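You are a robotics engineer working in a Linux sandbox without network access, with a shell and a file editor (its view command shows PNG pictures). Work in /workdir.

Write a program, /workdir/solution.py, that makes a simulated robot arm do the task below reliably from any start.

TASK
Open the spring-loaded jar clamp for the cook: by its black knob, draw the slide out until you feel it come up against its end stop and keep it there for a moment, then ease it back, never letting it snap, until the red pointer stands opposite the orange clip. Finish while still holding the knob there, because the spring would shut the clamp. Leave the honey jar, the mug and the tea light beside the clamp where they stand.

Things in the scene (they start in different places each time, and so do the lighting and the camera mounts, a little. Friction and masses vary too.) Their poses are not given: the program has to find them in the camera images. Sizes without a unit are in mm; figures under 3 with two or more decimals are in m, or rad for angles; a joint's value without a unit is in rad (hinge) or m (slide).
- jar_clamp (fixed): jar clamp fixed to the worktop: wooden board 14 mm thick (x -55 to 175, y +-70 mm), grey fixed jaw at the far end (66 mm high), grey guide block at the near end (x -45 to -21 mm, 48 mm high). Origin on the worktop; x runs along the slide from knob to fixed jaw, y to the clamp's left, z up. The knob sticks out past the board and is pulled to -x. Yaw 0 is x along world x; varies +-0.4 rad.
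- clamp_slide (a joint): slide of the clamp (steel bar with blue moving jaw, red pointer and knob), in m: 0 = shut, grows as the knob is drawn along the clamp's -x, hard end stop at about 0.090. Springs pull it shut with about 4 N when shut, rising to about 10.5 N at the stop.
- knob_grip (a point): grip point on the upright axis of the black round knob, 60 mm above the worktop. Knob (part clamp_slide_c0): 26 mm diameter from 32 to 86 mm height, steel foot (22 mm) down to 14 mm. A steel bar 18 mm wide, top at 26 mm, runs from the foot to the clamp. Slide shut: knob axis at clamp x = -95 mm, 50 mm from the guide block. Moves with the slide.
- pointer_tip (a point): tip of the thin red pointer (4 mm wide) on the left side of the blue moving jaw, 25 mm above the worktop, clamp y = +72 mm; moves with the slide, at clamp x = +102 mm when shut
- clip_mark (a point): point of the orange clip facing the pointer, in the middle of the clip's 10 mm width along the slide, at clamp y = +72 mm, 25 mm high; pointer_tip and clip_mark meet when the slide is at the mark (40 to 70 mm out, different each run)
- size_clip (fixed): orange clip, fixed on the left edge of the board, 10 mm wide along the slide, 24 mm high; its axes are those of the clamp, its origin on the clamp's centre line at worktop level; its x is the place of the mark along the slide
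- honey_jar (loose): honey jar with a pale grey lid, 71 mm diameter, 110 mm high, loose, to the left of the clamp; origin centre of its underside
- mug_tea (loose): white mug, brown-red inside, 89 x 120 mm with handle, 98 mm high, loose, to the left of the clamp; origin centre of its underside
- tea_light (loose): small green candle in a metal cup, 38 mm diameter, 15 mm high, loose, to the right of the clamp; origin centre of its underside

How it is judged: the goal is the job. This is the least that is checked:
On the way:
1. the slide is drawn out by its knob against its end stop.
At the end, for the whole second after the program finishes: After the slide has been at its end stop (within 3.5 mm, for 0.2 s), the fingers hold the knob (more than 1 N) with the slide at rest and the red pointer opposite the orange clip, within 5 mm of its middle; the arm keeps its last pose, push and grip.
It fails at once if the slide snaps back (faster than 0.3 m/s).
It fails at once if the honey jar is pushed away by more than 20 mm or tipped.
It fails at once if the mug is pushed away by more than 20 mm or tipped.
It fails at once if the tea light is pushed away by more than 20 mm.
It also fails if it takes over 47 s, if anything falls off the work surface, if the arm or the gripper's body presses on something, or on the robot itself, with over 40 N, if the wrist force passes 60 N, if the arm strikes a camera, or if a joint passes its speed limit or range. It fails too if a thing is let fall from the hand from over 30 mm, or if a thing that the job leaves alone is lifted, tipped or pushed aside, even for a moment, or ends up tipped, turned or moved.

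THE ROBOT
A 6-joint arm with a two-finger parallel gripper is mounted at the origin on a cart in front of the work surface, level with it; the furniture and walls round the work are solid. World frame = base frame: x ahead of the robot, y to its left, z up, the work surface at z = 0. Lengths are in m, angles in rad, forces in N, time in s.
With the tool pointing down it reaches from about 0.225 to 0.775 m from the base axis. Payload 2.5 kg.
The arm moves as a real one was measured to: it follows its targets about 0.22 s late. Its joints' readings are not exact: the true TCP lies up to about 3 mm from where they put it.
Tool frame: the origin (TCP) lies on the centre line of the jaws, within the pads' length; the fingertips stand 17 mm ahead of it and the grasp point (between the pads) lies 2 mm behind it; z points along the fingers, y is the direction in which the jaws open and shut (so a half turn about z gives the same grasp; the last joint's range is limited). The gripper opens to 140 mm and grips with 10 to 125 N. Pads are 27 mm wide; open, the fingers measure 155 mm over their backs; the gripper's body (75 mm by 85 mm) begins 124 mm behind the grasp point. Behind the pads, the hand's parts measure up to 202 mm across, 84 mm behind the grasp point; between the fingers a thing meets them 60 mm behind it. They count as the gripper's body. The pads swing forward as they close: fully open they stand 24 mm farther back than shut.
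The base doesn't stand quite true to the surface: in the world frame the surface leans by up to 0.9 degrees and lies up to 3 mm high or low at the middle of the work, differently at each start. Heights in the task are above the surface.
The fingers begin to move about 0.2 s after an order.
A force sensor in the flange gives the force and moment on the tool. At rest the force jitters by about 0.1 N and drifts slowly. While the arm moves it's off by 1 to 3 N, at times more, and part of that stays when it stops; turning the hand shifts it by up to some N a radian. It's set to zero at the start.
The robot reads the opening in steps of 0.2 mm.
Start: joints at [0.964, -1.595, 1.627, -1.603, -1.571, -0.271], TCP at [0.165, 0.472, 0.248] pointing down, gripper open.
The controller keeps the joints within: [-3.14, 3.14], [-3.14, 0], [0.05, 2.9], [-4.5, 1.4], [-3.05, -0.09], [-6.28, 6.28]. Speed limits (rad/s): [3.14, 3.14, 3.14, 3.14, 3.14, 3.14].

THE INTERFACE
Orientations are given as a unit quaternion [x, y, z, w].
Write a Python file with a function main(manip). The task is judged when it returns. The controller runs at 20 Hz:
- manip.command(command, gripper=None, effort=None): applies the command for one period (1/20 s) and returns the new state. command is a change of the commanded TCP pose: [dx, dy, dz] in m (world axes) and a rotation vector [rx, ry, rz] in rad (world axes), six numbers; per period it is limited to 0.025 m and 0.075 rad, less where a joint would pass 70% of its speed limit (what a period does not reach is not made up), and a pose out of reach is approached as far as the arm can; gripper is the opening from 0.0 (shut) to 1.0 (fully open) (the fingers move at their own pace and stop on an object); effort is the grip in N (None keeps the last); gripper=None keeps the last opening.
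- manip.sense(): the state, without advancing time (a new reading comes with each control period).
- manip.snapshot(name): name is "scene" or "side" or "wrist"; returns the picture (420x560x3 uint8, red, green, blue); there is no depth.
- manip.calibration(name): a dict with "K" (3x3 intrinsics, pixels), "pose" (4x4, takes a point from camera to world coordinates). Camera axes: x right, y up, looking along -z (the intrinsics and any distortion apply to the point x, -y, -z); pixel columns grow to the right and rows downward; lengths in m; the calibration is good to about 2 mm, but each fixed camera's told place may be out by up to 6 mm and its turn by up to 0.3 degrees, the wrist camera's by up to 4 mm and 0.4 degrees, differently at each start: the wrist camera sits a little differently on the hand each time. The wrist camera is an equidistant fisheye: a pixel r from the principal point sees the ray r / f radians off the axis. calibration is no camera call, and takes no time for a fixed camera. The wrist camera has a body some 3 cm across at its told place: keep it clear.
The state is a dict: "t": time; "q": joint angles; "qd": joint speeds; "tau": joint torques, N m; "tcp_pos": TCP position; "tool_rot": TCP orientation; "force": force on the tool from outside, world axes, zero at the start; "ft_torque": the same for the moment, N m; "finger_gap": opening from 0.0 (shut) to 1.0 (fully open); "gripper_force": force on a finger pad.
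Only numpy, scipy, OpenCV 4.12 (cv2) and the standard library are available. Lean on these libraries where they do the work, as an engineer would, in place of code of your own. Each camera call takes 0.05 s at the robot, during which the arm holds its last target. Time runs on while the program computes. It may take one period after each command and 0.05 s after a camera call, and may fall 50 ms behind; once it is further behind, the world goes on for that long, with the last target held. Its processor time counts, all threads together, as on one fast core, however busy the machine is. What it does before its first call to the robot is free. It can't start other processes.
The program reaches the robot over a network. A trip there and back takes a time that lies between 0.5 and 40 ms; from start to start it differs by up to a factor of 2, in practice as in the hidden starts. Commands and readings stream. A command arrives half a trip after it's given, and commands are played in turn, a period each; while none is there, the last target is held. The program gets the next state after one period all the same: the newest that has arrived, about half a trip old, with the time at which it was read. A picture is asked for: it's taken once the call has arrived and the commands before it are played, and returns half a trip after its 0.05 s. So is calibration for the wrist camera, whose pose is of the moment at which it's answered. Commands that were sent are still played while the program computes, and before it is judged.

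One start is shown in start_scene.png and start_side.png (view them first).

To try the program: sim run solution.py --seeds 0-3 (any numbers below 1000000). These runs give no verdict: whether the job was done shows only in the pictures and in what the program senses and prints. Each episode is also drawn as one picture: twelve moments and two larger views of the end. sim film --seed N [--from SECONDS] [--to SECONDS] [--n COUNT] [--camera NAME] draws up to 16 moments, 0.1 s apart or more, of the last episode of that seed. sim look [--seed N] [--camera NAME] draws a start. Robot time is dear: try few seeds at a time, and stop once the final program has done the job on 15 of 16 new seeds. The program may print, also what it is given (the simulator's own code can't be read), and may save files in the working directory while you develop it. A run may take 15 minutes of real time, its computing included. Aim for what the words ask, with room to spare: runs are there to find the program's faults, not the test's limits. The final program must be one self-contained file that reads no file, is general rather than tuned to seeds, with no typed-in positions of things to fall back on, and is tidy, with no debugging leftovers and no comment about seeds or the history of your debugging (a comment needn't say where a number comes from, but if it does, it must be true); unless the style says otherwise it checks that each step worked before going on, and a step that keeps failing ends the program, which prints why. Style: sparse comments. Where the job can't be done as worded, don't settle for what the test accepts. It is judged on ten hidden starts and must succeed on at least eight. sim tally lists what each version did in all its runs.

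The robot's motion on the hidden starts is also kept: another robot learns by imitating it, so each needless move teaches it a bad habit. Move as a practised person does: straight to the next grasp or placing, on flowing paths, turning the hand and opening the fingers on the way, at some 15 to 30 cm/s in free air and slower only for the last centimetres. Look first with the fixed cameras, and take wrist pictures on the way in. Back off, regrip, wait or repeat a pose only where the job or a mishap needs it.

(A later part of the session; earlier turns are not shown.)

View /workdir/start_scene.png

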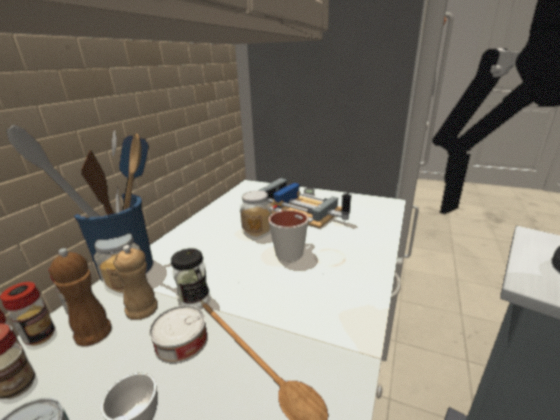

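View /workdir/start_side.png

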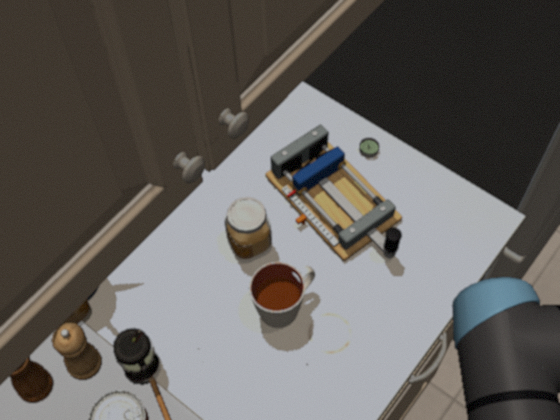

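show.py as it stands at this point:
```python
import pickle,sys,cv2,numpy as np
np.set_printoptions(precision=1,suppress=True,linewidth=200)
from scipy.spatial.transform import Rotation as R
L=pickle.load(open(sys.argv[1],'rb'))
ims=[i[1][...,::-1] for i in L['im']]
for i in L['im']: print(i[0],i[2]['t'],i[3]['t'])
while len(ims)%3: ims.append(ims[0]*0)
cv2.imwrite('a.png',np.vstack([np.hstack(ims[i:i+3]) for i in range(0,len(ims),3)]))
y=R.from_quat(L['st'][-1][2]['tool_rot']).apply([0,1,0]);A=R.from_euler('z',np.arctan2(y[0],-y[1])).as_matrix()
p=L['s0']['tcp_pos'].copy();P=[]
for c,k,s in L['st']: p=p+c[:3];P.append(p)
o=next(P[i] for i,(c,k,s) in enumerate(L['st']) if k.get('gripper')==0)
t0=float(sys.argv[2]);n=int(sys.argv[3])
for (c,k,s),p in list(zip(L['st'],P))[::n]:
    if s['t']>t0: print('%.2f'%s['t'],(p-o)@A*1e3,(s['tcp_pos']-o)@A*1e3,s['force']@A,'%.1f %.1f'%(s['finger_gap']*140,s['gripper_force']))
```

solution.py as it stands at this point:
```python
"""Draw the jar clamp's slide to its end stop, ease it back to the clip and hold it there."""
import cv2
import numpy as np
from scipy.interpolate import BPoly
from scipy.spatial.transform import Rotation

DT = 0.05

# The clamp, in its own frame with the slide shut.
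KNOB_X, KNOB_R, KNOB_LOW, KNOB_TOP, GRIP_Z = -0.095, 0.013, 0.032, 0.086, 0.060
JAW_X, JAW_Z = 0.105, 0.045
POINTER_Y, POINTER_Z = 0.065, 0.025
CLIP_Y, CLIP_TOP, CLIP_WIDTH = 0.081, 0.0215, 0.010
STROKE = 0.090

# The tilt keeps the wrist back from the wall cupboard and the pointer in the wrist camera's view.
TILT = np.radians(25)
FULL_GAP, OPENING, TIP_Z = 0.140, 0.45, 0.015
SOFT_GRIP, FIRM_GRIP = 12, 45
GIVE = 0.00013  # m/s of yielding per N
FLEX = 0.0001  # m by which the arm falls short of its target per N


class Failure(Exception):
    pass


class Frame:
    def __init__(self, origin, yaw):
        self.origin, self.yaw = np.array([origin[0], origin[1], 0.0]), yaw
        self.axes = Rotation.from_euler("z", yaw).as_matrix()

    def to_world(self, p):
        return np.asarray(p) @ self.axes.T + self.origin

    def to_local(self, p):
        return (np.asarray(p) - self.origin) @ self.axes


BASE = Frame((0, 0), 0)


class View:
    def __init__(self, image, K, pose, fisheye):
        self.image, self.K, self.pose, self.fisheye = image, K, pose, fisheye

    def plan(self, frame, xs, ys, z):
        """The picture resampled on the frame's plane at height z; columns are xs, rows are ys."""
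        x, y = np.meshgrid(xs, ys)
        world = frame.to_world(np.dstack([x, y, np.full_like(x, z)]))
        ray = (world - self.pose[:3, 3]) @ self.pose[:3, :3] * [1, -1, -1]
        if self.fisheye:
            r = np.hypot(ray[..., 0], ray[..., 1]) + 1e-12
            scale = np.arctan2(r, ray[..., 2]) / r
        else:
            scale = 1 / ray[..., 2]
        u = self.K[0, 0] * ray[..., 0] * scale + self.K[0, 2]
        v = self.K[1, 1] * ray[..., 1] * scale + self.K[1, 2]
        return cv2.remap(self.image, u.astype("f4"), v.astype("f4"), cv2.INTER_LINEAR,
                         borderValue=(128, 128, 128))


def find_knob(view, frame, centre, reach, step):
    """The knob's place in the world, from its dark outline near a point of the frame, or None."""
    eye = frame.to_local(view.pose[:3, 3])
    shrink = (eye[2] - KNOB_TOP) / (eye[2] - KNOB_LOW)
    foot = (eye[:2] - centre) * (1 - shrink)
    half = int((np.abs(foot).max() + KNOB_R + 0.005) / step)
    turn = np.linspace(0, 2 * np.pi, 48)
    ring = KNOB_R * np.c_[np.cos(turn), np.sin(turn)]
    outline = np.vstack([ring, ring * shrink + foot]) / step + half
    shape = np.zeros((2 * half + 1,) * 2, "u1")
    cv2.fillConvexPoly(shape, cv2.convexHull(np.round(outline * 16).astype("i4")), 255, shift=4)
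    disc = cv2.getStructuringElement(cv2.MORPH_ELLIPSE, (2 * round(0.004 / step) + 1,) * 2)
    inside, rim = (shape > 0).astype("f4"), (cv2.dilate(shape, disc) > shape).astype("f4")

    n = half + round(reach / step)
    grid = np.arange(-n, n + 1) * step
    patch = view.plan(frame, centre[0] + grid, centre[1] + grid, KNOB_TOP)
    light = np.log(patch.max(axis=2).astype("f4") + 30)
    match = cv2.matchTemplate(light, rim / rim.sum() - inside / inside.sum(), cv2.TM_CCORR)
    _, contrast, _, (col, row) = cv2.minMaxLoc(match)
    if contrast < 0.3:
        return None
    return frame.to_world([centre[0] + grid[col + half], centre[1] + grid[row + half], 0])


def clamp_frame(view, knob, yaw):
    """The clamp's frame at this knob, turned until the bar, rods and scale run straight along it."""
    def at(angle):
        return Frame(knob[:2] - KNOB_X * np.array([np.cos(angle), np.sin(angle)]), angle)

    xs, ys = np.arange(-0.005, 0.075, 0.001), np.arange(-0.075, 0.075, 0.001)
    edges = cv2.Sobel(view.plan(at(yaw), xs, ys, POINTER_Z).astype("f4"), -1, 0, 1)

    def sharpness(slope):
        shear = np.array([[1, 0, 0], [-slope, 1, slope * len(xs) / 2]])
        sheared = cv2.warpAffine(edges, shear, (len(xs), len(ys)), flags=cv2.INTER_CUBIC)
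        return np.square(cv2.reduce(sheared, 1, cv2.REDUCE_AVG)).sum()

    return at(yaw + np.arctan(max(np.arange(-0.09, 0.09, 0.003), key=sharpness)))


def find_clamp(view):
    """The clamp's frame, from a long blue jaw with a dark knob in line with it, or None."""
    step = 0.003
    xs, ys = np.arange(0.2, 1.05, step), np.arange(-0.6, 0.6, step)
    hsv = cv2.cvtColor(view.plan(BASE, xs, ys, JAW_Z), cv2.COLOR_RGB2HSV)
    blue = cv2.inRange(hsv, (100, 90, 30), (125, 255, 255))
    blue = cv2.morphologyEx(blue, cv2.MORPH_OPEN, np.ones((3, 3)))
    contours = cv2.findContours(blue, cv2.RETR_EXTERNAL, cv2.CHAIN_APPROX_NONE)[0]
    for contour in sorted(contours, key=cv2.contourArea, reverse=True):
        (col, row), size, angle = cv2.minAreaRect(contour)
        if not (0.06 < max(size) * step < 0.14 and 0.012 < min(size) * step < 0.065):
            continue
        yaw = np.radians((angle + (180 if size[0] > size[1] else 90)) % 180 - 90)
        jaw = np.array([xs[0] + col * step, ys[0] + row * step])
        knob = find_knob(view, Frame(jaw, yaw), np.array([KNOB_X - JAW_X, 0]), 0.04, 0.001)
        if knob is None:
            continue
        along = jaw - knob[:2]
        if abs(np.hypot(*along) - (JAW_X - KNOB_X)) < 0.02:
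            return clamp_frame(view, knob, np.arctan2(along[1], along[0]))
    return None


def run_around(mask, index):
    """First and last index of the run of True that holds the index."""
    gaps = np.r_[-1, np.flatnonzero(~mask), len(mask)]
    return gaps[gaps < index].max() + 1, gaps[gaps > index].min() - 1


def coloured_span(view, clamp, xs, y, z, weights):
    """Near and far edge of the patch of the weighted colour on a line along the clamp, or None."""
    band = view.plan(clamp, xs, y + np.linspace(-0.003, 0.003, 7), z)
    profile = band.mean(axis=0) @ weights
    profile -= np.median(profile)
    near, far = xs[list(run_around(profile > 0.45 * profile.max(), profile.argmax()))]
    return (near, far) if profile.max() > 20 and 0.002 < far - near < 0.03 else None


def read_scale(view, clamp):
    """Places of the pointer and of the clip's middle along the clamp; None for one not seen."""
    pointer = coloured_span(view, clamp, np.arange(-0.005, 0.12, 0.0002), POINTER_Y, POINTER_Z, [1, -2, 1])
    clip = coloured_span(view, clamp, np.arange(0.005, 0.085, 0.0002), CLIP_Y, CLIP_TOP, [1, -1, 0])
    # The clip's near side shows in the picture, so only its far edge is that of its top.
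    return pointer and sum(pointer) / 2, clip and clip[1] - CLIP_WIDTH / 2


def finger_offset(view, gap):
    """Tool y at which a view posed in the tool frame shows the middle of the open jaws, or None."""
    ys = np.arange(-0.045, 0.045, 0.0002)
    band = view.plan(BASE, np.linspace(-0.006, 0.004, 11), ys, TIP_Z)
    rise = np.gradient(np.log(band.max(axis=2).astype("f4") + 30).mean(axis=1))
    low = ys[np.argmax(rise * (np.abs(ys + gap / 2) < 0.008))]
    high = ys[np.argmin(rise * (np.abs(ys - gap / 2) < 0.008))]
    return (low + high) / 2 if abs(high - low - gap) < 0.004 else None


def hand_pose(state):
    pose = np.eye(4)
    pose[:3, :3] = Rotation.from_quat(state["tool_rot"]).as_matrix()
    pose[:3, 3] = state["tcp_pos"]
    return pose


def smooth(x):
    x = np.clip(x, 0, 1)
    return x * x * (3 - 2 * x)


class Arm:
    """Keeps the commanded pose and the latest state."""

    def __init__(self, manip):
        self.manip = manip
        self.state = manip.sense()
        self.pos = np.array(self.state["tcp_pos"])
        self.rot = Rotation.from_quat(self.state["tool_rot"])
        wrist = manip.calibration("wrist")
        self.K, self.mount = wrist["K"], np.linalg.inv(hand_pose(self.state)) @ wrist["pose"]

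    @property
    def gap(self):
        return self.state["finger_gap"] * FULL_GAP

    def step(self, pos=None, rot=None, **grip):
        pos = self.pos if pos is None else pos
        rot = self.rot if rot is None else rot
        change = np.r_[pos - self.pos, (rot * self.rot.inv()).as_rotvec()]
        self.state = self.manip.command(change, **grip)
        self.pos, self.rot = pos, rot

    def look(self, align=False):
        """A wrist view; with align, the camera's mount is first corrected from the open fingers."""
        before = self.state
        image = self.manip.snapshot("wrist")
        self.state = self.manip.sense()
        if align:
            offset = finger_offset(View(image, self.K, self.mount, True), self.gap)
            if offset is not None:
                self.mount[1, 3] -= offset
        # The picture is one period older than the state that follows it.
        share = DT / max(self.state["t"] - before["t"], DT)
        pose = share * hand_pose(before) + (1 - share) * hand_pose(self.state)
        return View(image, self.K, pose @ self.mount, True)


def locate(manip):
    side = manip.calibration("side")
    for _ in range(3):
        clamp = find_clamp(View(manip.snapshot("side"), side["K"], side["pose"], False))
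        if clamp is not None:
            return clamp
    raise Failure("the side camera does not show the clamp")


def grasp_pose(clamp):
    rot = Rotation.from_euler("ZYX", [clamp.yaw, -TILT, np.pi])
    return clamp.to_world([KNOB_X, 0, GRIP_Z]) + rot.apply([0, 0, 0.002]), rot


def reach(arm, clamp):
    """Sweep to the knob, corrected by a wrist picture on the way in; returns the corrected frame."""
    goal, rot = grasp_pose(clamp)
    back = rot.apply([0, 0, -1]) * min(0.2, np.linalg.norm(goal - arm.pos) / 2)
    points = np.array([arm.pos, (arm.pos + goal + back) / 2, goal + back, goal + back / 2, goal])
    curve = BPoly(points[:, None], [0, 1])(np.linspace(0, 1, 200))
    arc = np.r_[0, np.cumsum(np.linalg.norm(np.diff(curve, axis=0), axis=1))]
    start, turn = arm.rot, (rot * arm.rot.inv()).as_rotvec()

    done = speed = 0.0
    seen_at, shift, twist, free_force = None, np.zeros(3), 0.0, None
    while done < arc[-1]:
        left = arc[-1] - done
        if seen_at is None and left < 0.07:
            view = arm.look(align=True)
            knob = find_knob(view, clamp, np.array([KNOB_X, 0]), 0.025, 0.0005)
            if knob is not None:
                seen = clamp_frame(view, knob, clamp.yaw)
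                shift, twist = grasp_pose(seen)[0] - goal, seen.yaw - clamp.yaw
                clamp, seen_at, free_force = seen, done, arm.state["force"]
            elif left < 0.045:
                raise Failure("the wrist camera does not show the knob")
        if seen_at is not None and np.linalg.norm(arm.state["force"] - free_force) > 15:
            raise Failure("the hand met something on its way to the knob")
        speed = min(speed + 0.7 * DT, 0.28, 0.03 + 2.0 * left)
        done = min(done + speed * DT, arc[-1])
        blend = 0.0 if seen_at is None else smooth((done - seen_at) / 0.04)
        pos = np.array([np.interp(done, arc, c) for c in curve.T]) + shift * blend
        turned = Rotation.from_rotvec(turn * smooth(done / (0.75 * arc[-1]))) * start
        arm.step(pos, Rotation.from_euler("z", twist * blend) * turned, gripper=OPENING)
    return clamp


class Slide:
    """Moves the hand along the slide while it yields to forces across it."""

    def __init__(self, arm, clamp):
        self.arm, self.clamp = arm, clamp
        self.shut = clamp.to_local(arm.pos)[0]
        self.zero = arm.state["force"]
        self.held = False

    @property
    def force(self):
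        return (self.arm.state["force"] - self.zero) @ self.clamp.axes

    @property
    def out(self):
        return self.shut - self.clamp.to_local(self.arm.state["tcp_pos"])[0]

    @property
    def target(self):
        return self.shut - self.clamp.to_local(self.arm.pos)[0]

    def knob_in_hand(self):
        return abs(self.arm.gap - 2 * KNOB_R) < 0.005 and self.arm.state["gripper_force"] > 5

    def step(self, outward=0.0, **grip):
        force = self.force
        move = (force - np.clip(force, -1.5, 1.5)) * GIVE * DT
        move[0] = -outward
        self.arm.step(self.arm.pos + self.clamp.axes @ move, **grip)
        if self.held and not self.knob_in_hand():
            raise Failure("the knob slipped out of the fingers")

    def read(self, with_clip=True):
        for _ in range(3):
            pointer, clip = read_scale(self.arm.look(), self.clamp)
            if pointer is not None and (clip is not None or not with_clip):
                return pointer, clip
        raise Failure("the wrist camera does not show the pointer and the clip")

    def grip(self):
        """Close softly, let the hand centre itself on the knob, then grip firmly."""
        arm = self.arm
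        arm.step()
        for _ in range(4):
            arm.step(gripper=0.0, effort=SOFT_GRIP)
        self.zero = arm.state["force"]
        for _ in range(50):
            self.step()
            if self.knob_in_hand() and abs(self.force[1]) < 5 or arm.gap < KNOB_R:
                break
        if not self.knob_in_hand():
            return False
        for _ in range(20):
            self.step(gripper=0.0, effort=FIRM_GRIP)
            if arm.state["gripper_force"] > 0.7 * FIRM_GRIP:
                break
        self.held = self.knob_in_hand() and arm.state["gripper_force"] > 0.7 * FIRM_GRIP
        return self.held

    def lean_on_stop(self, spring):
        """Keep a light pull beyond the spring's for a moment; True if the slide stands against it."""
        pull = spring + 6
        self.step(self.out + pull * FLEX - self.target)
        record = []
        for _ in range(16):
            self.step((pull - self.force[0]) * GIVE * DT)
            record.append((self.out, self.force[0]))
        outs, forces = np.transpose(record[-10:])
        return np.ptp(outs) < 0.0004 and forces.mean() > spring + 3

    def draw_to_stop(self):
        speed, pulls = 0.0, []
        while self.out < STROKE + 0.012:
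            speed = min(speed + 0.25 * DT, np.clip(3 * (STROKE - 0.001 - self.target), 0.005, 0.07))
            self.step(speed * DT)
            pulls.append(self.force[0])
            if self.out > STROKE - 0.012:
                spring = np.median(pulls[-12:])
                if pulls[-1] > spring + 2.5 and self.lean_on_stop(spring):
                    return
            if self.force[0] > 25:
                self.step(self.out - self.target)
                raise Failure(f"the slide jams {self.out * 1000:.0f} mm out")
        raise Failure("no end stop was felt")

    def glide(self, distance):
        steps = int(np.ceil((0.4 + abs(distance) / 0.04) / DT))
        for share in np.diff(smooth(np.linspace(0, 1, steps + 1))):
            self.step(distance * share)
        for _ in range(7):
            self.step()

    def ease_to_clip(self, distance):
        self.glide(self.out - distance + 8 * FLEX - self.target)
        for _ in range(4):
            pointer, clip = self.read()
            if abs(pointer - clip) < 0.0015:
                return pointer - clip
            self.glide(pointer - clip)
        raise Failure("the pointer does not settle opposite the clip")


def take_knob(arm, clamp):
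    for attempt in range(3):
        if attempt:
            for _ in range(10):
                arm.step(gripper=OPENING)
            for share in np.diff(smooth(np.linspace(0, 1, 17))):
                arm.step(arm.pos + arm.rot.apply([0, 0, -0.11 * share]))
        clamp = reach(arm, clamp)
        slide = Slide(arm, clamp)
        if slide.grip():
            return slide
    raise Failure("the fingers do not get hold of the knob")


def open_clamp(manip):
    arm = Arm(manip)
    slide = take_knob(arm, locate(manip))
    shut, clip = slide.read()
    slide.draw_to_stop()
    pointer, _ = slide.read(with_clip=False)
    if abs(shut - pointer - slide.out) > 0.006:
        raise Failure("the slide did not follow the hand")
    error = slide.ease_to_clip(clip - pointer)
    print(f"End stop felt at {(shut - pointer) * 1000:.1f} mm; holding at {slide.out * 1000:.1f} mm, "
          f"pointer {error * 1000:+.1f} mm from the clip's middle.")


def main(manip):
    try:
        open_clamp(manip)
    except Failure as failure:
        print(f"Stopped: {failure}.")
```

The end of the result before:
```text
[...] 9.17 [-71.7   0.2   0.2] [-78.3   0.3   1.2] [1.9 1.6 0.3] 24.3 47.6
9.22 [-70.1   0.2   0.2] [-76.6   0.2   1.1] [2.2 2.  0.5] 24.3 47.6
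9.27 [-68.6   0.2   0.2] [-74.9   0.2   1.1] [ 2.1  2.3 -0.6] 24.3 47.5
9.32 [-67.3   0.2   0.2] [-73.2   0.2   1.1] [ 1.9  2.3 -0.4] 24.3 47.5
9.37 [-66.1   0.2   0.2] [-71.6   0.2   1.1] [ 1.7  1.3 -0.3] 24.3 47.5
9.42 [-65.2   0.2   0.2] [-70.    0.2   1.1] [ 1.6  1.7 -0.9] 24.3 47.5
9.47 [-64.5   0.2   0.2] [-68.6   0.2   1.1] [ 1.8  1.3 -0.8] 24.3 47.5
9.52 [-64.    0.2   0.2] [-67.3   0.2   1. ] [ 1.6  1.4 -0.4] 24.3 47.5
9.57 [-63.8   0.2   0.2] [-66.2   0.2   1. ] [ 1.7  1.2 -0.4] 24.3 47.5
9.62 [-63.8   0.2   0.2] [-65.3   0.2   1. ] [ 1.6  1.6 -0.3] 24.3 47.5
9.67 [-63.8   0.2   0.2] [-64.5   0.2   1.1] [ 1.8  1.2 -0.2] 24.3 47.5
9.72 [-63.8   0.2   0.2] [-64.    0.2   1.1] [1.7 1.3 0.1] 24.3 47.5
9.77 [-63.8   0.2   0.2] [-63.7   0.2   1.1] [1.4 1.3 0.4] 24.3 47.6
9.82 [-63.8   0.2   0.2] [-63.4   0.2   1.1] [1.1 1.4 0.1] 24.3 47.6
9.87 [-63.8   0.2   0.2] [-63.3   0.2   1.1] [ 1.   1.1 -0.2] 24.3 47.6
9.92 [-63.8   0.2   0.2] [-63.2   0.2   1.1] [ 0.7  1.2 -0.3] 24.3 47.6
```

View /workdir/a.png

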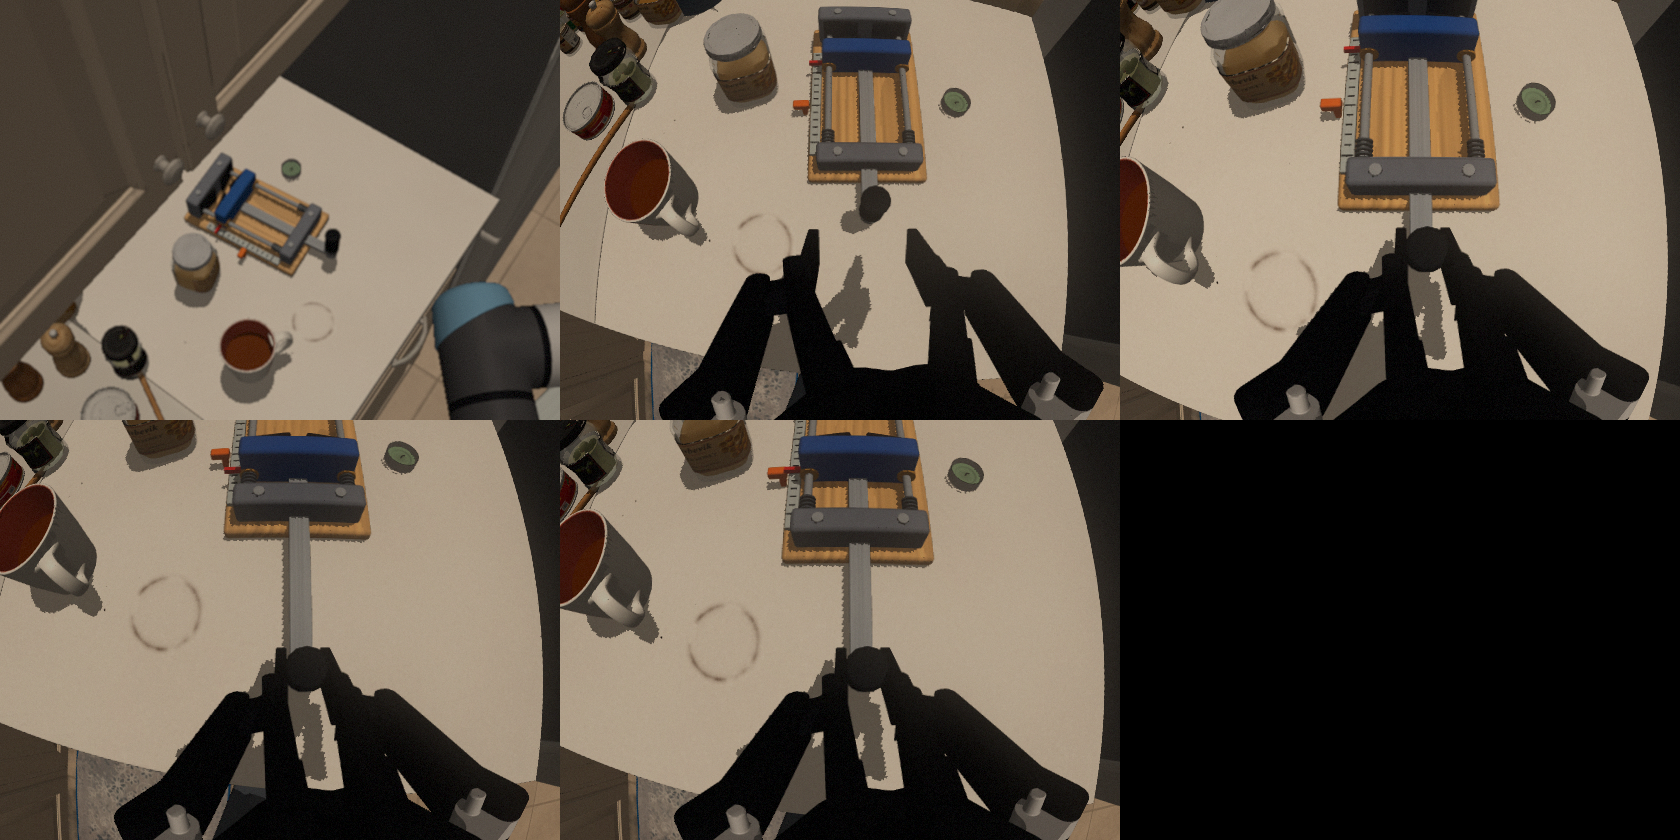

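```bash
cd /workdir; python3 - <<'E'
s=open('solution.py').read()
s=s.replace('''GIVE = 0.00013  # m/s of yielding per N
''','''GIVE, GIVE_AT_STOP = 0.00013, 0.00003  # m/s of yielding per N
''')
s=s.replace("def step(self, outward=0.0, **grip):","def step(self, outward=0.0, give=GIVE, **grip):")
s=s.replace("1.5)) * GIVE * DT","1.5)) * give * DT")
s=s.replace("pull = spring + 6","pull = spring + 7")
s=s.replace('''        for _ in range(16):
            self.step((pull - self.force[0]) * GIVE * DT)''','''        for _ in range(14):
            self.step((pull - self.force[0]) * GIVE_AT_STOP * DT, GIVE_AT_STOP)''')
s=s.replace("np.clip(3 * (STROKE - 0.001 - self.target), 0.005, 0.07)","np.clip(3 * (STROKE - self.target), 0.003, 0.07)")
s=s.replace('''            if self.force[0] > 25:''','''            if self.force[0] > 30:''')
open('solution.py','w').write(s)
E
cat solution.py wrap.py > dev.py; rm data/r_*; sim run dev.py --seeds 1,3,4,5; for f in data/r_*; do python3 show.py $f 6.3 2 | awk '$1>6.3 && $1<8'; echo; done
```

```text
seed 1: ran (10.42 s)
  peaks (forces smoothed over 0.04 s; joint_speed as a share of its limit): {'wrist_N': 34.47, 'joint_speed': 0.23}
  printed:
    End stop felt at 90.0 mm; holding at 63.2 mm, pointer -0.6 mm from the clip's middle.
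    /workdir/data/r_153150.pkl
seed 3: ran (10.87 s)
  peaks (forces smoothed over 0.04 s; joint_speed as a share of its limit): {'wrist_N': 52.45, 'joint_speed': 0.22}
  printed:
    End stop felt at 91.9 mm; holding at 68.3 mm, pointer +0.3 mm from the clip's middle.
    /workdir/data/r_101618.pkl
seed 4: ran (10.57 s)
  peaks (forces smoothed over 0.04 s; joint_speed as a share of its limit): {'wrist_N': 27.4, 'joint_speed': 0.32}
  printed:
    End stop felt at 90.2 mm; holding at 54.1 mm, pointer +0.1 mm from the clip's middle.
    /workdir/data/r_137709.pkl
seed 5: ran (10.07 s)
  peaks (forces smoothed over 0.04 s; joint_speed as a share of its limit): {'wrist_N': 32.23, 'joint_speed': 0.28}
  printed:
    End stop felt at 90.5 mm; holding at 70.2 mm, pointer -0.0 mm from the clip's middle.
    /workdir/data/r_149071.pkl
seed 1 drawn, picture: /workdir/pics/film_14_1.png
seed 3 drawn, picture: /workdir/pics/film_14_3.png
seed 4 drawn, picture: /workdir/pics/film_14_4.png
seed 5 drawn, picture: /workdir/pics/film_14_5.png
4 run
6.32 [-88.9  -0.6  -1.1] [-87.1  -0.8  -0.6] [11.3 -3.3 -6.1] 24.2 46.9
6.42 [-89.2  -0.6  -1.1] [-87.7  -0.8  -0.7] [11.4 -3.2 -5.8] 24.2 46.9
6.52 [-89.5  -0.6  -1.2] [-88.2  -0.8  -0.7] [11.  -3.3 -4.9] 24.2 47.0
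6.62 [-89.8  -0.6  -1.2] [-88.6  -0.8  -0.7] [11.5 -2.9 -4.2] 24.2 47.0
6.72 [-90.1  -0.6  -1.2] [-88.9  -0.8  -0.7] [11.2 -2.9 -4.1] 24.2 47.0
6.82 [-90.4  -0.6  -1.3] [-89.2  -0.8  -0.7] [11.2 -3.1 -3.6] 24.2 47.0
6.92 [-90.7  -0.6  -1.3] [-89.4  -0.8  -0.7] [11.4 -3.  -3.8] 24.2 47.1
7.02 [-91.   -0.6  -1.3] [-89.7  -0.8  -0.7] [11.  -3.  -3.3] 24.2 47.1
7.12 [-91.3  -0.6  -1.4] [-90.   -0.8  -0.7] [11.2 -3.1 -3.4] 24.2 47.1
7.22 [-91.6  -0.6  -1.4] [-90.3  -0.8  -0.7] [11.4 -3.4 -3.5] 24.2 47.1
7.32 [-91.9  -0.6  -1.4] [-90.6  -0.8  -0.8] [13.6 -3.2 -5.3] 24.2 47.0
7.42 [-92.5  -0.6  -1.5] [-90.7  -0.8  -0.7] [ 24.4  -3.4 -14.1] 24.2 45.8
7.52 [-92.5  -0.6  -1.5] [-90.8  -0.8  -0.7] [ 36.3  -3.9 -23.3] 24.0 44.8
7.62 [-92.4  -0.6  -1.6] [-90.9  -0.8  -0.7] [ 43.3  -4.  -28. ] 24.0 45.0
7.72 [-92.3  -0.6  -1.7] [-90.9  -0.8  -0.7] [ 44.1  -4.  -28.3] 24.0 45.1
7.82 [-92.2  -0.6  -1.8] [-90.9  -0.8  -0.7] [ 42.2  -3.7 -25.6] 24.0 45.2
7.92 [-92.2  -0.6  -1.8] [-90.9  -0.8  -0.7] [ 38.3  -3.6 -22.3] 24.0 45.7

6.31 [-91.1   1.5   0.1] [-89.5   1.5   1. ] [10.1  9.7 -2.3] 24.5 47.9
6.41 [-91.4   1.6   0.1] [-89.8   1.5   1. ] [10.3  9.4 -2. ] 24.5 47.9
6.51 [-91.7   1.6   0.1] [-90.1   1.6   1. ] [10.2  9.3 -2. ] 24.5 47.9
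6.61 [-92.    1.6   0.1] [-90.4   1.6   1. ] [ 9.9  9.1 -1.5] 24.5 47.9
6.71 [-92.3   1.6   0.1] [-90.6   1.6   1. ] [13.5  9.7 -4.3] 24.5 47.6
6.81 [-92.4   1.6   0.1] [-90.7   1.6   1. ] [19.4 11.6 -8.8] 24.5 47.1
6.91 [-92.4   1.6   0.1] [-90.8   1.5   1. ] [ 22.8  12.6 -11.2] 24.5 46.7
7.01 [-92.4   1.6   0.1] [-90.8   1.6   1. ] [ 24.2  12.9 -11.8] 24.5 46.6
7.11 [-92.3   1.6   0.1] [-90.8   1.6   1. ] [ 24.1  12.4 -11.5] 24.5 46.6
7.21 [-92.3   1.7   0. ] [-90.8   1.6   1. ] [ 23.7  12.2 -10.9] 24.5 46.6
7.31 [-92.3   1.7   0. ] [-90.8   1.6   1. ] [ 23.1  11.9 -10.1] 24.5 46.7
7.41 [-92.3   1.7   0. ] [-90.8   1.6   1. ] [22.3 11.6 -9.6] 24.5 46.8
7.57 [-92.1   1.7  -0. ] [-90.8   1.6   1. ] [21.3 11.3 -8.4] 24.5 46.9
7.67 [-91.    1.7  -0.1] [-90.7   1.5   1. ] [18.5 10.1 -6.4] 24.5 47.2
7.77 [-88.9   1.7  -0.1] [-90.5   1.6   0.9] [9.6 7.2 1. ] 24.5 48.0
7.87 [-86.    1.7  -0.1] [-89.4   1.6   0.9] [9.7 7.4 0.7] 24.5 48.1
7.97 [-82.6   1.7  -0.1] [-87.5   1.6   0.9] [8.5 7.2 0.5] 24.5 48.1

6.32 [-91.3  -0.2  -0.3] [-89.7  -0.    0.5] [12.7  0.1 -1.4] 24.3 46.7
6.42 [-91.6  -0.2  -0.3] [-90.   -0.    0.5] [12.9  0.4 -1.1] 24.3 46.7
6.52 [-91.9  -0.2  -0.3] [-90.3  -0.    0.5] [13.1  0.5 -1.1] 24.3 46.7
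6.62 [-92.2  -0.2  -0.3] [-90.6  -0.    0.5] [15.8  0.6 -3.4] 24.3 46.5
6.72 [-92.4  -0.2  -0.4] [-90.7  -0.    0.5] [23.   1.9 -8.7] 24.3 45.8
6.82 [-92.4  -0.2  -0.4] [-90.7  -0.    0.6] [ 28.6   3.7 -12.4] 24.3 45.4
6.92 [-92.4  -0.1  -0.4] [-90.8  -0.1   0.6] [ 30.6   4.1 -14. ] 24.3 45.3
7.02 [-92.4  -0.1  -0.5] [-90.8  -0.1   0.5] [ 30.8   4.1 -13.6] 24.3 45.2
7.12 [-92.3  -0.1  -0.5] [-90.8  -0.    0.5] [ 29.9   3.6 -12.7] 24.3 45.2
7.22 [-92.3  -0.1  -0.5] [-90.8  -0.    0.5] [ 28.8   3.  -11.6] 24.3 45.4
7.32 [-92.3  -0.1  -0.6] [-90.8  -0.    0.5] [ 27.6   2.9 -10.2] 24.3 45.6
7.47 [-92.1  -0.1  -0.6] [-90.7  -0.    0.5] [25.9  2.1 -8.9] 24.3 45.8
7.57 [-90.9  -0.1  -0.7] [-90.7  -0.    0.5] [22.2  1.  -5.6] 24.3 46.2
7.67 [-88.7  -0.   -0.8] [-90.4  -0.    0.4] [11.6 -1.6  2.5] 24.3 47.4
7.77 [-85.8  -0.   -0.8] [-89.2  -0.    0.4] [11.7 -2.   2.7] 24.3 47.4
7.87 [-82.6  -0.   -0.8] [-87.2   0.    0.4] [11.1 -2.4  2.5] 24.3 47.5
7.97 [-79.3  -0.   -0.8] [-84.6  -0.    0.4] [11.2 -1.7  3. ] 24.3 47.5

6.31 [-91.    0.1   0.3] [-89.2   0.3   1.4] [4.  3.2 0.3] 24.3 47.3
6.41 [-91.3   0.1   0.3] [-89.6   0.3   1.4] [3.8 3.3 0.2] 24.3 47.3
6.51 [-91.6   0.2   0.4] [-89.9   0.3   1.4] [4.4 3.  0.1] 24.3 47.3
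6.61 [-91.9   0.2   0.4] [-90.2   0.3   1.4] [ 4.5  3.2 -0.2] 24.3 47.3
6.71 [-92.2   0.2   0.4] [-90.5   0.3   1.4] [4.3 3.2 0.2] 24.3 47.3
6.81 [-92.4   0.2   0.4] [-90.7   0.3   1.4] [13.1  2.1 -6.9] 24.3 46.4
6.91 [-92.4   0.2   0.4] [-90.8   0.3   1.4] [ 20.9   0.9 -13. ] 24.3 45.5
7.01 [-92.4   0.2   0.3] [-90.8   0.3   1.4] [ 24.8   0.3 -15.6] 24.3 45.0
7.11 [-92.3   0.2   0.3] [-90.8   0.3   1.4] [ 25.6   0.6 -15.7] 24.3 44.9
7.21 [-92.3   0.2   0.3] [-90.8   0.3   1.4] [ 24.3   0.5 -14.6] 24.3 45.0
7.31 [-92.2   0.2   0.2] [-90.8   0.3   1.4] [ 22.8   1.1 -12.8] 24.3 45.2
7.41 [-92.2   0.2   0.2] [-90.8   0.3   1.4] [ 20.8   1.2 -11.2] 24.3 45.4
7.51 [-92.2   0.2   0.2] [-90.8   0.3   1.4] [18.8  1.8 -9.6] 24.3 45.6
7.67 [-91.6   0.2   0.1] [-90.7   0.3   1.4] [16.3  2.2 -7.3] 24.3 45.9
7.77 [-89.9   0.2   0.1] [-90.6   0.3   1.3] [5.3 3.7 2. ] 24.3 47.2
7.87 [-87.4   0.2   0.1] [-89.9   0.3   1.3] [3.5 3.5 2.7] 24.3 47.5
7.97 [-84.3   0.2   0.2] [-88.4   0.3   1.3] [3.7 2.6 2.1] 24.3 47.4
```

```bash
cd /workdir; python3 show.py data/r_101618.pkl 2.9 1 | awk '$1<6.3|| NR<7'
```

```text
side 0.0 0.0583
wrist 2.2583 2.3083
wrist 4.2583 4.3167
wrist 8.1167 8.1667
wrist 9.5167 9.575
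2.91 [-2.9  0.   6.3] [-8.8  0.2 18.9] [-0.4 -2.4 -0.6] 62.9 0.0
2.96 [-2.   0.   4.3] [-7.3  0.1 15.7] [ 0.4 -2.4 -0.1] 62.9 0.0
3.01 [-1.2  0.   2.5] [-5.9  0.1 12.8] [-0.1 -2.7 -0. ] 62.9 0.0
3.06 [-0.4  0.   0.9] [-4.7  0.1 10.1] [-0.3 -2.3  0.2] 62.9 0.0
3.11 [0. 0. 0.] [-3.6  0.1  7.8] [-0.1 -2.1 -0.3] 62.9 0.0
3.16 [0. 0. 0.] [-2.7  0.   5.7] [-0.3 -2.4  0. ] 62.9 0.0
3.21 [0. 0. 0.] [-1.9  0.   3.9] [ 0.  -2.6  0.2] 62.9 0.0
3.26 [0. 0. 0.] [-1.3  0.   2.6] [ 0.1 -2.7  0.2] 62.9 0.0
3.31 [0. 0. 0.] [-0.9  0.   1.7] [-0.3 -2.5  0.5] 62.9 0.0
3.36 [0. 0. 0.] [-0.6  0.   1.2] [-0.3 -2.7  0.1] 62.9 0.0
3.41 [0. 0. 0.] [-0.4  0.   0.7] [-0.3 -2.6  0.1] 53.2 0.0
3.46 [0. 0. 0.] [-0.3  0.   0.5] [-0.5 -2.5  0.2] 40.6 0.0
3.51 [0. 0. 0.] [-0.2  0.   0.3] [-0.2 -2.4  0.4] 28.2 0.2
3.56 [0. 0. 0.] [-0.1 -0.9  0.3] [-10.7  -8.8  10.4] 25.4 16.3
3.61 [ 0.  -0.   0.1] [-0.1 -0.9  0.3] [-12.   -8.9  10.8] 25.4 16.3
3.66 [ 0.  -0.1  0.1] [-0.1 -0.9  0.3] [-12.6  -8.7  11.6] 25.4 16.4
3.71 [ 0.  -0.1  0.2] [-0.1 -0.9  0.3] [-12.7  -8.5  11.4] 25.4 16.4
3.76 [ 0.  -0.1  0.2] [-0.1 -0.9  0.4] [-12.3  -8.6  11. ] 25.4 16.3
3.81 [ 0.  -0.1  0.3] [-0.1 -0.9  0.4] [-11.4  -8.4  10.1] 25.4 16.2
3.86 [ 0.  -0.2  0.4] [-0.1 -0.9  0.4] [-10.9  -8.3   9.1] 25.4 16.1
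3.91 [ 0.  -0.2  0.4] [-0.1 -0.9  0.4] [-9.7 -8.3  7.8] 25.4 16.0
3.96 [ 0.  -0.2  0.5] [-0.1 -0.9  0.4] [-8.5 -8.3  6.9] 25.4 15.9
4.01 [ 0.  -0.3  0.5] [-0.1 -0.9  0.4] [-7.7 -8.3  6.2] 25.4 15.7
4.06 [ 0.  -0.3  0.5] [-0.1 -0.9  0.4] [-6.9 -8.1  5.1] 25.4 15.6
4.11 [ 0.  -0.3  0.5] [-0.1 -0.9  0.4] [-6.1 -7.9  4.3] 25.4 15.5
4.16 [ 0.  -0.3  0.6] [-0.1 -1.   0.4] [-5.5 -7.9  3.6] 25.4 15.4
4.21 [ 0.  -0.4  0.6] [-0.1 -1.   0.4] [-4.9 -7.6  2.9] 25.4 15.4
4.26 [ 0.  -0.4  0.6] [-0.2 -1.   0.6] [-9.9 -7.6  7.7] 24.2 49.2
4.37 [-0.6 -0.4  0.6] [-0.2 -1.   0.6] [-8.6 -7.3  6.3] 24.2 48.9
4.42 [-1.9 -0.4  0.6] [-0.2 -1.   0.6] [-6.4 -7.2  4.5] 24.2 48.6
4.47 [-3.7 -0.4  0.7] [-0.3 -1.   0.6] [ 2.4 -7.1 -2.3] 24.2 47.7
4.52 [-6.2 -0.5  0.7] [-0.7 -1.   0.6] [ 4.4 -6.8 -4.1] 24.2 47.4
4.57 [-9.4 -0.5  0.6] [-1.5 -1.   0.6] [ 4.9 -6.5 -3.9] 24.2 47.4
4.62 [-12.9  -0.5   0.6] [-2.9 -1.   0.5] [ 5.5 -6.4 -4.9] 24.2 47.4
4.67 [-16.4  -0.5   0.6] [-4.8 -1.   0.5] [ 5.8 -6.  -5.4] 24.2 47.3
4.72 [-19.9  -0.5   0.6] [-7.1 -1.   0.5] [ 5.6 -5.6 -5.8] 24.2 47.3
4.77 [-23.4  -0.5   0.5] [-9.9 -1.   0.5] [ 5.4 -5.7 -6.4] 24.2 47.2
4.82 [-26.9  -0.5   0.5] [-12.9  -1.    0.4] [ 5.9 -5.  -6.5] 24.2 47.2
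4.87 [-30.4  -0.5   0.5] [-16.   -1.    0.4] [ 6.4 -5.1 -7.3] 24.2 47.1
4.92 [-33.9  -0.5   0.4] [-19.3  -1.    0.3] [ 6.4 -5.7 -8.3] 24.2 47.1
4.97 [-37.4  -0.6   0.4] [-22.7  -0.9   0.3] [ 6.5 -5.3 -8.9] 24.2 47.0
5.02 [-40.9  -0.6   0.3] [-26.1  -0.9   0.2] [ 7.5 -5.5 -9.1] 24.2 46.9
5.07 [-44.4  -0.6   0.3] [-29.6  -0.9   0.2] [ 8.5 -5.8 -8.7] 24.2 46.9
5.12 [-47.9  -0.6   0.3] [-33.   -0.9   0.1] [ 8.2 -5.4 -9.4] 24.2 46.9
5.17 [-51.4  -0.6   0.2] [-36.5  -0.9   0.1] [  8.1  -4.8 -10.4] 24.2 46.8
5.22 [-54.9  -0.6   0.1] [-40.   -0.9   0. ] [  7.9  -5.1 -10.3] 24.2 46.8
5.27 [-58.4  -0.6   0.1] [-43.5  -0.9  -0. ] [  8.6  -4.7 -10.8] 24.2 46.8
5.32 [-61.9  -0.6   0. ] [-47.   -0.9  -0.1] [ 8.9 -5.2 -9.7] 24.2 46.7
5.37 [-65.4  -0.6  -0. ] [-50.5  -0.9  -0.1] [  9.3  -4.5 -10.2] 24.2 46.7
5.42 [-68.9  -0.6  -0.1] [-54.   -0.9  -0.2] [  9.2  -4.4 -10.7] 24.2 46.7
5.47 [-72.   -0.6  -0.1] [-57.5  -0.8  -0.2] [  9.3  -4.  -11.1] 24.2 46.6
5.52 [-74.7  -0.6  -0.2] [-61.   -0.8  -0.3] [  9.6  -3.8 -11.6] 24.2 46.6
5.57 [-77.   -0.6  -0.3] [-64.3  -0.8  -0.3] [ 10.1  -3.9 -10.8] 24.2 46.6
5.62 [-79.   -0.6  -0.3] [-67.5  -0.8  -0.3] [ 10.2  -4.1 -11.6] 24.2 46.6
5.67 [-80.6  -0.6  -0.4] [-70.4  -0.8  -0.4] [  9.9  -3.9 -10.6] 24.2 46.6
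5.72 [-82.   -0.6  -0.5] [-73.1  -0.8  -0.4] [ 10.5  -3.4 -10.3] 24.2 46.6
5.77 [-83.2  -0.6  -0.5] [-75.4  -0.8  -0.5] [ 10.3  -3.9 -10.2] 24.2 46.6
5.82 [-84.2  -0.6  -0.6] [-77.4  -0.8  -0.5] [ 11.1  -4.  -10.3] 24.2 46.6
5.87 [-85.1  -0.6  -0.6] [-79.2  -0.8  -0.5] [ 10.8  -3.6 -10.4] 24.2 46.6
5.92 [-85.8  -0.6  -0.7] [-80.8  -0.8  -0.6] [ 10.1  -3.5 -10.5] 24.2 46.6
5.97 [-86.5  -0.6  -0.8] [-82.1  -0.8  -0.6] [11.  -3.4 -9.6] 24.2 46.6
6.02 [-87.   -0.6  -0.8] [-83.2  -0.8  -0.6] [10.9 -3.2 -9.4] 24.2 46.7
6.07 [-87.4  -0.6  -0.9] [-84.1  -0.8  -0.6] [10.7 -3.4 -8.1] 24.2 46.7
6.12 [-87.8  -0.6  -0.9] [-84.9  -0.8  -0.6] [11.  -3.3 -7.8] 24.2 46.7
6.17 [-88.2  -0.6  -0.9] [-85.6  -0.8  -0.6] [11.1 -3.2 -7.1] 24.2 46.8
6.22 [-88.4  -0.6  -1. ] [-86.2  -0.8  -0.6] [10.7 -3.5 -6.9] 24.2 46.8
6.27 [-88.7  -0.6  -1. ] [-86.7  -0.8  -0.6] [11.2 -3.2 -6.6] 24.2 46.8
```

```bash
cd /workdir; python3 - <<'E'
s=open('solution.py').read()
s=s.replace("abs(self.force[1]) < 5 or","abs(self.force[1]) < 10 or")
s=s.replace('''FLEX = 0.0001  # m by which the arm falls short of its target per N
''','''RUN_ON = 0.17  # s for which the arm goes on pressing after its target stops
SAG = 0.0007  # m by which the spring holds the arm short of its target
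''')
s=s.replace("+ 8 * FLEX","+ SAG")
s=s.replace("def lean_on_stop(self, spring):","def lean_on_stop(self, spring, speed):")
s=s.replace("self.step(self.out + pull * FLEX - self.target)","self.step(0.0002 - speed * RUN_ON, GIVE_AT_STOP)")
s=s.replace('''        speed, pulls = 0.0, []
''','''        speed, pulls, outs = 0.0, [], []
''')
s=s.replace('''            pulls.append(self.force[0])
''','''            pulls.append(self.force[0])
            outs.append(self.out)
''')
s=s.replace('''                spring = np.median(pulls[-12:])
                if pulls[-1] > spring + 2.5 and self.lean_on_stop(spring):
''','''                spring, pace = np.median(pulls[-12:]), (outs[-2] - outs[-5]) / (3 * DT)
                if pulls[-1] > spring + 2.5 and self.lean_on_stop(spring, pace):
''')
s=s.replace("forces.mean() > spring + 3","forces.mean() > spring + 2.5")
open('solution.py','w').write(s)
E
cat solution.py wrap.py > dev.py; rm data/r_*; sim run dev.py --seeds 3,6,7,8; for f in data/r_*; do python3 show.py $f 6.3 2 | awk '$1>6.4 && $1<7.9'; echo; done
```

```text
seed 3: ran (10.22 s)
  peaks (forces smoothed over 0.04 s; joint_speed as a share of its limit): {'wrist_N': 30.62, 'joint_speed': 0.22}
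  printed:
    End stop felt at 91.6 mm; holding at 68.5 mm, pointer +0.2 mm from the clip's middle.
    /workdir/data/r_101618.pkl
seed 6: ran (10.92 s)
  peaks (forces smoothed over 0.04 s; joint_speed as a share of its limit): {'wrist_N': 23.9, 'joint_speed': 0.21}
  printed:
    End stop felt at 89.9 mm; holding at 43.3 mm, pointer -1.2 mm from the clip's middle.
    /workdir/data/r_136301.pkl
seed 7: ran (10.22 s)
  peaks (forces smoothed over 0.04 s; joint_speed as a share of its limit): {'wrist_N': 22.56, 'joint_speed': 0.31}
  printed:
    End stop felt at 91.1 mm; holding at 62.8 mm, pointer -0.3 mm from the clip's middle.
    /workdir/data/r_113513.pkl
seed 8: ran (10.67 s)
  peaks (forces smoothed over 0.04 s; joint_speed as a share of its limit): {'wrist_N': 26.99, 'joint_speed': 0.21}
  printed:
    End stop felt at 90.2 mm; holding at 45.9 mm, pointer -0.0 mm from the clip's middle.
    /workdir/data/r_155109.pkl
seed 3 drawn, picture: /workdir/pics/film_18_3.png
seed 6 drawn, picture: /workdir/pics/film_18_6.png
seed 7 drawn, picture: /workdir/pics/film_18_7.png
seed 8 drawn, picture: /workdir/pics/film_18_8.png
4 run
6.42 [-91.1  -0.5  -1.4] [-89.8  -0.8  -0.8] [11.7 -3.5 -3.4] 24.2 45.9
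6.52 [-91.4  -0.5  -1.4] [-90.1  -0.8  -0.8] [11.3 -3.6 -2.8] 24.2 45.9
6.62 [-91.7  -0.5  -1.5] [-90.4  -0.8  -0.8] [11.7 -3.3 -2.4] 24.2 46.0
6.72 [-92.   -0.5  -1.5] [-90.6  -0.8  -0.7] [18.4 -3.5 -8.3] 24.2 45.3
6.82 [-91.7  -0.5  -1.5] [-90.7  -0.8  -0.7] [ 26.8  -3.9 -14.6] 24.2 44.5
6.92 [-91.7  -0.5  -1.5] [-90.7  -0.8  -0.7] [ 27.   -3.6 -14.6] 24.2 44.5
7.02 [-91.7  -0.5  -1.6] [-90.7  -0.8  -0.7] [ 25.4  -3.5 -13. ] 24.2 44.7
7.12 [-91.7  -0.5  -1.6] [-90.7  -0.8  -0.8] [ 23.7  -3.4 -11.3] 24.2 44.9
7.22 [-91.7  -0.5  -1.6] [-90.7  -0.8  -0.8] [ 22.1  -3.7 -10. ] 24.2 45.1
7.32 [-91.6  -0.5  -1.7] [-90.7  -0.7  -0.8] [20.4 -3.3 -8.5] 24.2 45.2
7.42 [-91.6  -0.5  -1.7] [-90.7  -0.7  -0.8] [19.2 -3.2 -7.3] 24.2 45.4
7.57 [-91.5  -0.5  -1.7] [-90.6  -0.7  -0.8] [18.  -3.2 -6.2] 24.2 45.6
7.67 [-90.3  -0.5  -1.8] [-90.6  -0.7  -0.8] [13.4 -2.8 -1.9] 24.2 46.1
7.77 [-88.2  -0.5  -1.8] [-90.2  -0.8  -0.9] [10.3 -3.2  0.3] 24.2 46.6
7.87 [-85.4  -0.5  -1.8] [-89.   -0.8  -0.9] [10.1 -3.7  0.2] 24.2 46.6

6.42 [-91.7   0.8  -0.8] [-90.2   1.1  -0. ] [ 9.6 -1.9 -1.4] 24.3 47.0
6.52 [-92.    0.9  -0.8] [-90.5   1.1  -0. ] [ 9.8 -2.1 -1.2] 24.3 47.0
6.62 [-91.9   0.9  -0.8] [-90.7   1.1  -0. ] [17.1 -0.3 -6.4] 24.3 46.3
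6.72 [-91.9   0.9  -0.8] [-90.7   1.1  -0. ] [19.4  0.6 -7.7] 24.3 46.1
6.82 [-91.9   0.9  -0.8] [-90.7   1.1  -0. ] [19.   0.5 -7.3] 24.3 46.0
6.92 [-91.9   0.9  -0.9] [-90.7   1.1  -0. ] [18.5  0.3 -6.9] 24.3 46.1
7.02 [-91.9   0.9  -0.9] [-90.7   1.1  -0. ] [18.1 -0.1 -6.3] 24.3 46.1
7.12 [-91.9   0.9  -0.9] [-90.7   1.1  -0. ] [17.7 -0.5 -6. ] 24.3 46.2
7.22 [-91.9   0.9  -0.9] [-90.7   1.1  -0. ] [17.3 -0.5 -5.3] 24.3 46.3
7.32 [-91.9   0.9  -0.9] [-90.7   1.1  -0. ] [17.  -0.7 -5.2] 24.3 46.3
7.47 [-91.3   0.9  -1. ] [-90.7   1.1  -0. ] [16.1 -1.3 -4.5] 24.3 46.5
7.57 [-89.6   1.   -1. ] [-90.5   1.1  -0.1] [ 9.  -3.6  1.4] 24.3 47.3
7.67 [-87.1   1.   -1. ] [-89.8   1.1  -0.1] [ 8.9 -3.4  1.3] 24.3 47.3
7.77 [-84.   1.  -1.] [-88.3   1.1  -0.1] [ 8.4 -4.1  1.2] 24.3 47.3
7.87 [-80.6   1.   -1. ] [-86.    1.1  -0.1] [ 8.3 -4.3  1.4] 24.3 47.4

6.41 [-91.3   0.7   0.2] [-89.5   0.9   1.3] [14.9 -2.3  3.3] 24.5 47.3
6.51 [-91.6   0.7   0.2] [-89.8   0.9   1.3] [15.1 -2.8  3.4] 24.5 47.3
6.61 [-91.9   0.8   0.2] [-90.1   0.9   1.3] [15.3 -3.1  3.3] 24.5 47.3
6.71 [-92.2   0.8   0.2] [-90.4   0.9   1.3] [15.1 -3.3  3.4] 24.5 47.3
6.81 [-92.    0.8   0.2] [-90.6   0.9   1.3] [23.9 -2.3 -3.5] 24.5 46.5
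6.91 [-92.    0.8   0.2] [-90.7   0.9   1.3] [26.8 -1.9 -5.9] 24.5 46.2
7.01 [-92.    0.8   0.2] [-90.7   0.9   1.3] [26.1 -1.9 -5.1] 24.5 46.1
7.11 [-92.    0.8   0.2] [-90.7   0.9   1.3] [25.5 -2.  -4.4] 24.5 46.1
7.21 [-92.    0.8   0.1] [-90.6   0.9   1.3] [24.6 -2.5 -3.7] 24.5 46.2
7.31 [-92.    0.8   0.1] [-90.6   0.9   1.3] [24.2 -2.4 -3.1] 24.5 46.3
7.41 [-92.    0.8   0.1] [-90.6   0.9   1.3] [23.7 -2.7 -2.5] 24.5 46.4
7.51 [-92.    0.8   0.1] [-90.6   0.9   1.3] [22.9 -2.7 -2.2] 24.5 46.5
7.67 [-91.5   0.8   0.1] [-90.6   0.9   1.3] [22.2 -2.9 -1.2] 24.5 46.6
7.77 [-90.    0.9   0.1] [-90.5   0.9   1.3] [14.4 -3.8  5.4] 24.5 47.4
7.87 [-87.8   0.9   0.1] [-89.9   0.9   1.3] [14.  -4.3  5.4] 24.5 47.5

6.41 [-91.6   0.4   0. ] [-90.    0.6   0.9] [ 9.5  9.  -3.5] 24.3 46.9
6.51 [-91.9   0.4   0. ] [-90.3   0.6   0.9] [ 9.7  8.6 -3.7] 24.3 46.9
6.61 [-92.2   0.4   0. ] [-90.6   0.6   0.9] [14.7  8.5 -7.9] 24.3 46.4
6.71 [-91.9   0.4   0. ] [-90.7   0.6   1. ] [ 22.9   8.5 -14.5] 24.3 45.5
6.81 [-91.9   0.4  -0. ] [-90.7   0.6   1. ] [ 22.9   8.5 -14.4] 24.3 45.4
6.91 [-91.8   0.4  -0. ] [-90.7   0.6   1. ] [ 22.1   8.6 -13.4] 24.3 45.5
7.01 [-91.8   0.4  -0.1] [-90.7   0.6   0.9] [ 21.    8.7 -12. ] 24.3 45.6
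7.11 [-91.8   0.4  -0.1] [-90.7   0.6   0.9] [ 20.    8.6 -10.9] 24.3 45.7
7.21 [-91.8   0.4  -0.1] [-90.6   0.6   0.9] [ 18.6   8.8 -10. ] 24.3 45.8
7.31 [-91.8   0.4  -0.1] [-90.6   0.6   0.9] [17.9  9.2 -9.1] 24.3 46.0
7.47 [-91.7   0.4  -0.2] [-90.6   0.6   0.9] [16.7  9.3 -8.2] 24.3 46.1
7.57 [-90.6   0.4  -0.2] [-90.6   0.7   0.9] [12.9  9.5 -5. ] 24.3 46.5
7.67 [-88.7   0.5  -0.2] [-90.2   0.7   0.9] [ 8.4  9.3 -1.5] 24.3 47.1
7.77 [-85.9   0.5  -0.2] [-89.2   0.6   0.8] [ 8.2  9.9 -1.3] 24.3 47.1
7.87 [-82.6   0.5  -0.2] [-87.4   0.6   0.8] [ 7.8  9.5 -1.6] 24.3 47.1
```

```bash
cd /workdir; sed -i 's/abs(pointer - clip) < 0.0015/abs(pointer - clip) < 0.002/' solution.py
cat > inj.py <<'E'


_g = Slide.grip; _n = []
def _grip(self):
    ok = _g(self); _n.append(1)
    return ok and len(_n) > 1
Slide.grip = _grip
E
cat solution.py inj.py > probe.py; sim run probe.py --seeds 6
cat > v7.py <<'E'
import pickle,glob
from solution import *
np.set_printoptions(precision=1,suppress=True,linewidth=200)
rng=np.random.default_rng(0)
for f in sorted(glob.glob('data/r_*.pkl')):
    L=pickle.load(open(f,'rb'));print(f)
    for g,h in (((1,1,1),0),((.55,.55,.55),0),((1.5,1.5,1.5),0),((1.15,1,.8),0),((.85,1,1.2),0),((.9,.9,.9),35)):
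        I=[np.clip(i[1]*np.array(g)+h+rng.normal(0,4,i[1].shape),0,255).astype('u1') for i in L['im']]
        fr=find_clamp(View(I[0],L['side']['K'],L['side']['pose'],False))
        if fr is None: print(g,h,'NONE');continue
        M=np.linalg.inv(hand_pose(L['s0']))@L['wrist']['pose'];K=L['wrist']['K']
        o=finger_offset(View(I[1],K,M,True),.063);M[1,3]-=o or 0
        v=View(I[1],K,hand_pose(L['im'][1][2])@M,True)
        f2=clamp_frame(v,find_knob(v,fr,np.array([KNOB_X,0]),.025,.0005),fr.yaw)
        r=[read_scale(View(I[k],K,hand_pose(L['im'][k][2])@M,True),f2) for k in (2,4)]
        print(g,h,'off',o and round(o*1e3,1),(f2.to_world([KNOB_X,0,0])-fr.to_world([KNOB_X,0,0]))[:2]*1e3,round(np.degrees(f2.yaw-fr.yaw),1),np.array(r,float).ravel()*1e3)
E
python3 v7.py
```

```text
seed 6: ran (13.87 s)
  peaks (forces smoothed over 0.04 s; joint_speed as a share of its limit): {'wrist_N': 24.51, 'joint_speed': 0.21}
  printed:
    End stop felt at 89.6 mm; holding at 43.6 mm, pointer -1.1 mm from the clip's middle.
seed 6 drawn, picture: /workdir/pics/film_19_6.png
1 run
data/r_101618.pkl
(1, 1, 1) 0 off 0.3 [0.4 2. ] 1.0 [107.1  37.4  37.6  37.4]
(0.55, 0.55, 0.55) 0 off 0.2 [-0.2  3.5] 1.2 [107.1  37.4  37.4  37.2]
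(1.5, 1.5, 1.5) 0 off 0.3 [0.4 2.5] 0.9 [107.3  37.6  37.6  37.6]
(1.15, 1, 0.8) 0 off 0.3 [0.4 2. ] 1.0 [107.1  37.4  37.4  37.4]
(0.85, 1, 1.2) 0 off 0.3 [0.8 3.1] 1.0 [107.1  37.2  37.4  37.2]
(0.9, 0.9, 0.9) 35 off 0.2 [0.4 2.5] 1.0 [106.7  37.2  37.2  37. ]
data/r_113513.pkl
(1, 1, 1) 0 off -0.6 [ 2.1 -2. ] 0.3 [107.7  44.2  44.7  45. ]
(0.55, 0.55, 0.55) 0 off -0.7 [ 2.  -2.5] 0.5 [107.8  44.2  44.7  44.8]
(1.5, 1.5, 1.5) 0 off -0.6 [-1.3  3.4] 0.5 [107.7  44.2  44.5  44.8]
(1.15, 1, 0.8) 0 off -0.6 [ 2.  -2.5] 0.5 [107.7  44.2  44.7  45. ]
(0.85, 1, 1.2) 0 off -0.6 [ 1.  -2.3] 0.5 [108.2  44.6  45.   45.2]
(0.9, 0.9, 0.9) 35 off -0.7 [ 1.1 -1.8] 0.3 [107.7  44.2  44.7  44.8]
data/r_136301.pkl
(1, 1, 1) 0 off 1.6 [-2.1 -0.8] 0.7 [107.   64.4  64.1  65.2]
(0.55, 0.55, 0.55) 0 off 1.6 [-1.7 -1.8] 0.9 [107.   64.6  64.2  65.4]
(1.5, 1.5, 1.5) 0 off 1.6 [-2.1 -0.8] 0.7 [106.9  64.6  64.1  65.4]
(1.15, 1, 0.8) 0 off 1.6 [-2.1 -1.3] 0.5 [106.4  63.8  63.6  64.8]
(0.85, 1, 1.2) 0 off 1.6 [-1.6 -0.8] 0.9 [106.6  64.2  63.8  65. ]
(0.9, 0.9, 0.9) 35 off 1.5 [-1.2 -1.9] 0.9 [106.5  64.   63.8  64.8]
data/r_155109.pkl
(1, 1, 1) 0 off -0.8 [2.  9.2] 0.3 [104.8  59.4  59.   59. ]
(0.55, 0.55, 0.55) 0 off -0.8 [3.  8.9] 0.3 [104.9  59.2  58.8  58.6]
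(1.5, 1.5, 1.5) 0 off -0.7 [1.9 9.7] 0.3 [105.1  59.6  59.3  59.2]
(1.15, 1, 0.8) 0 NONE
(0.85, 1, 1.2) 0 off -0.8 [1.9 9.7] 0.5 [105.3  59.8  59.3  59.4]
(0.9, 0.9, 0.9) 35 NONE
```

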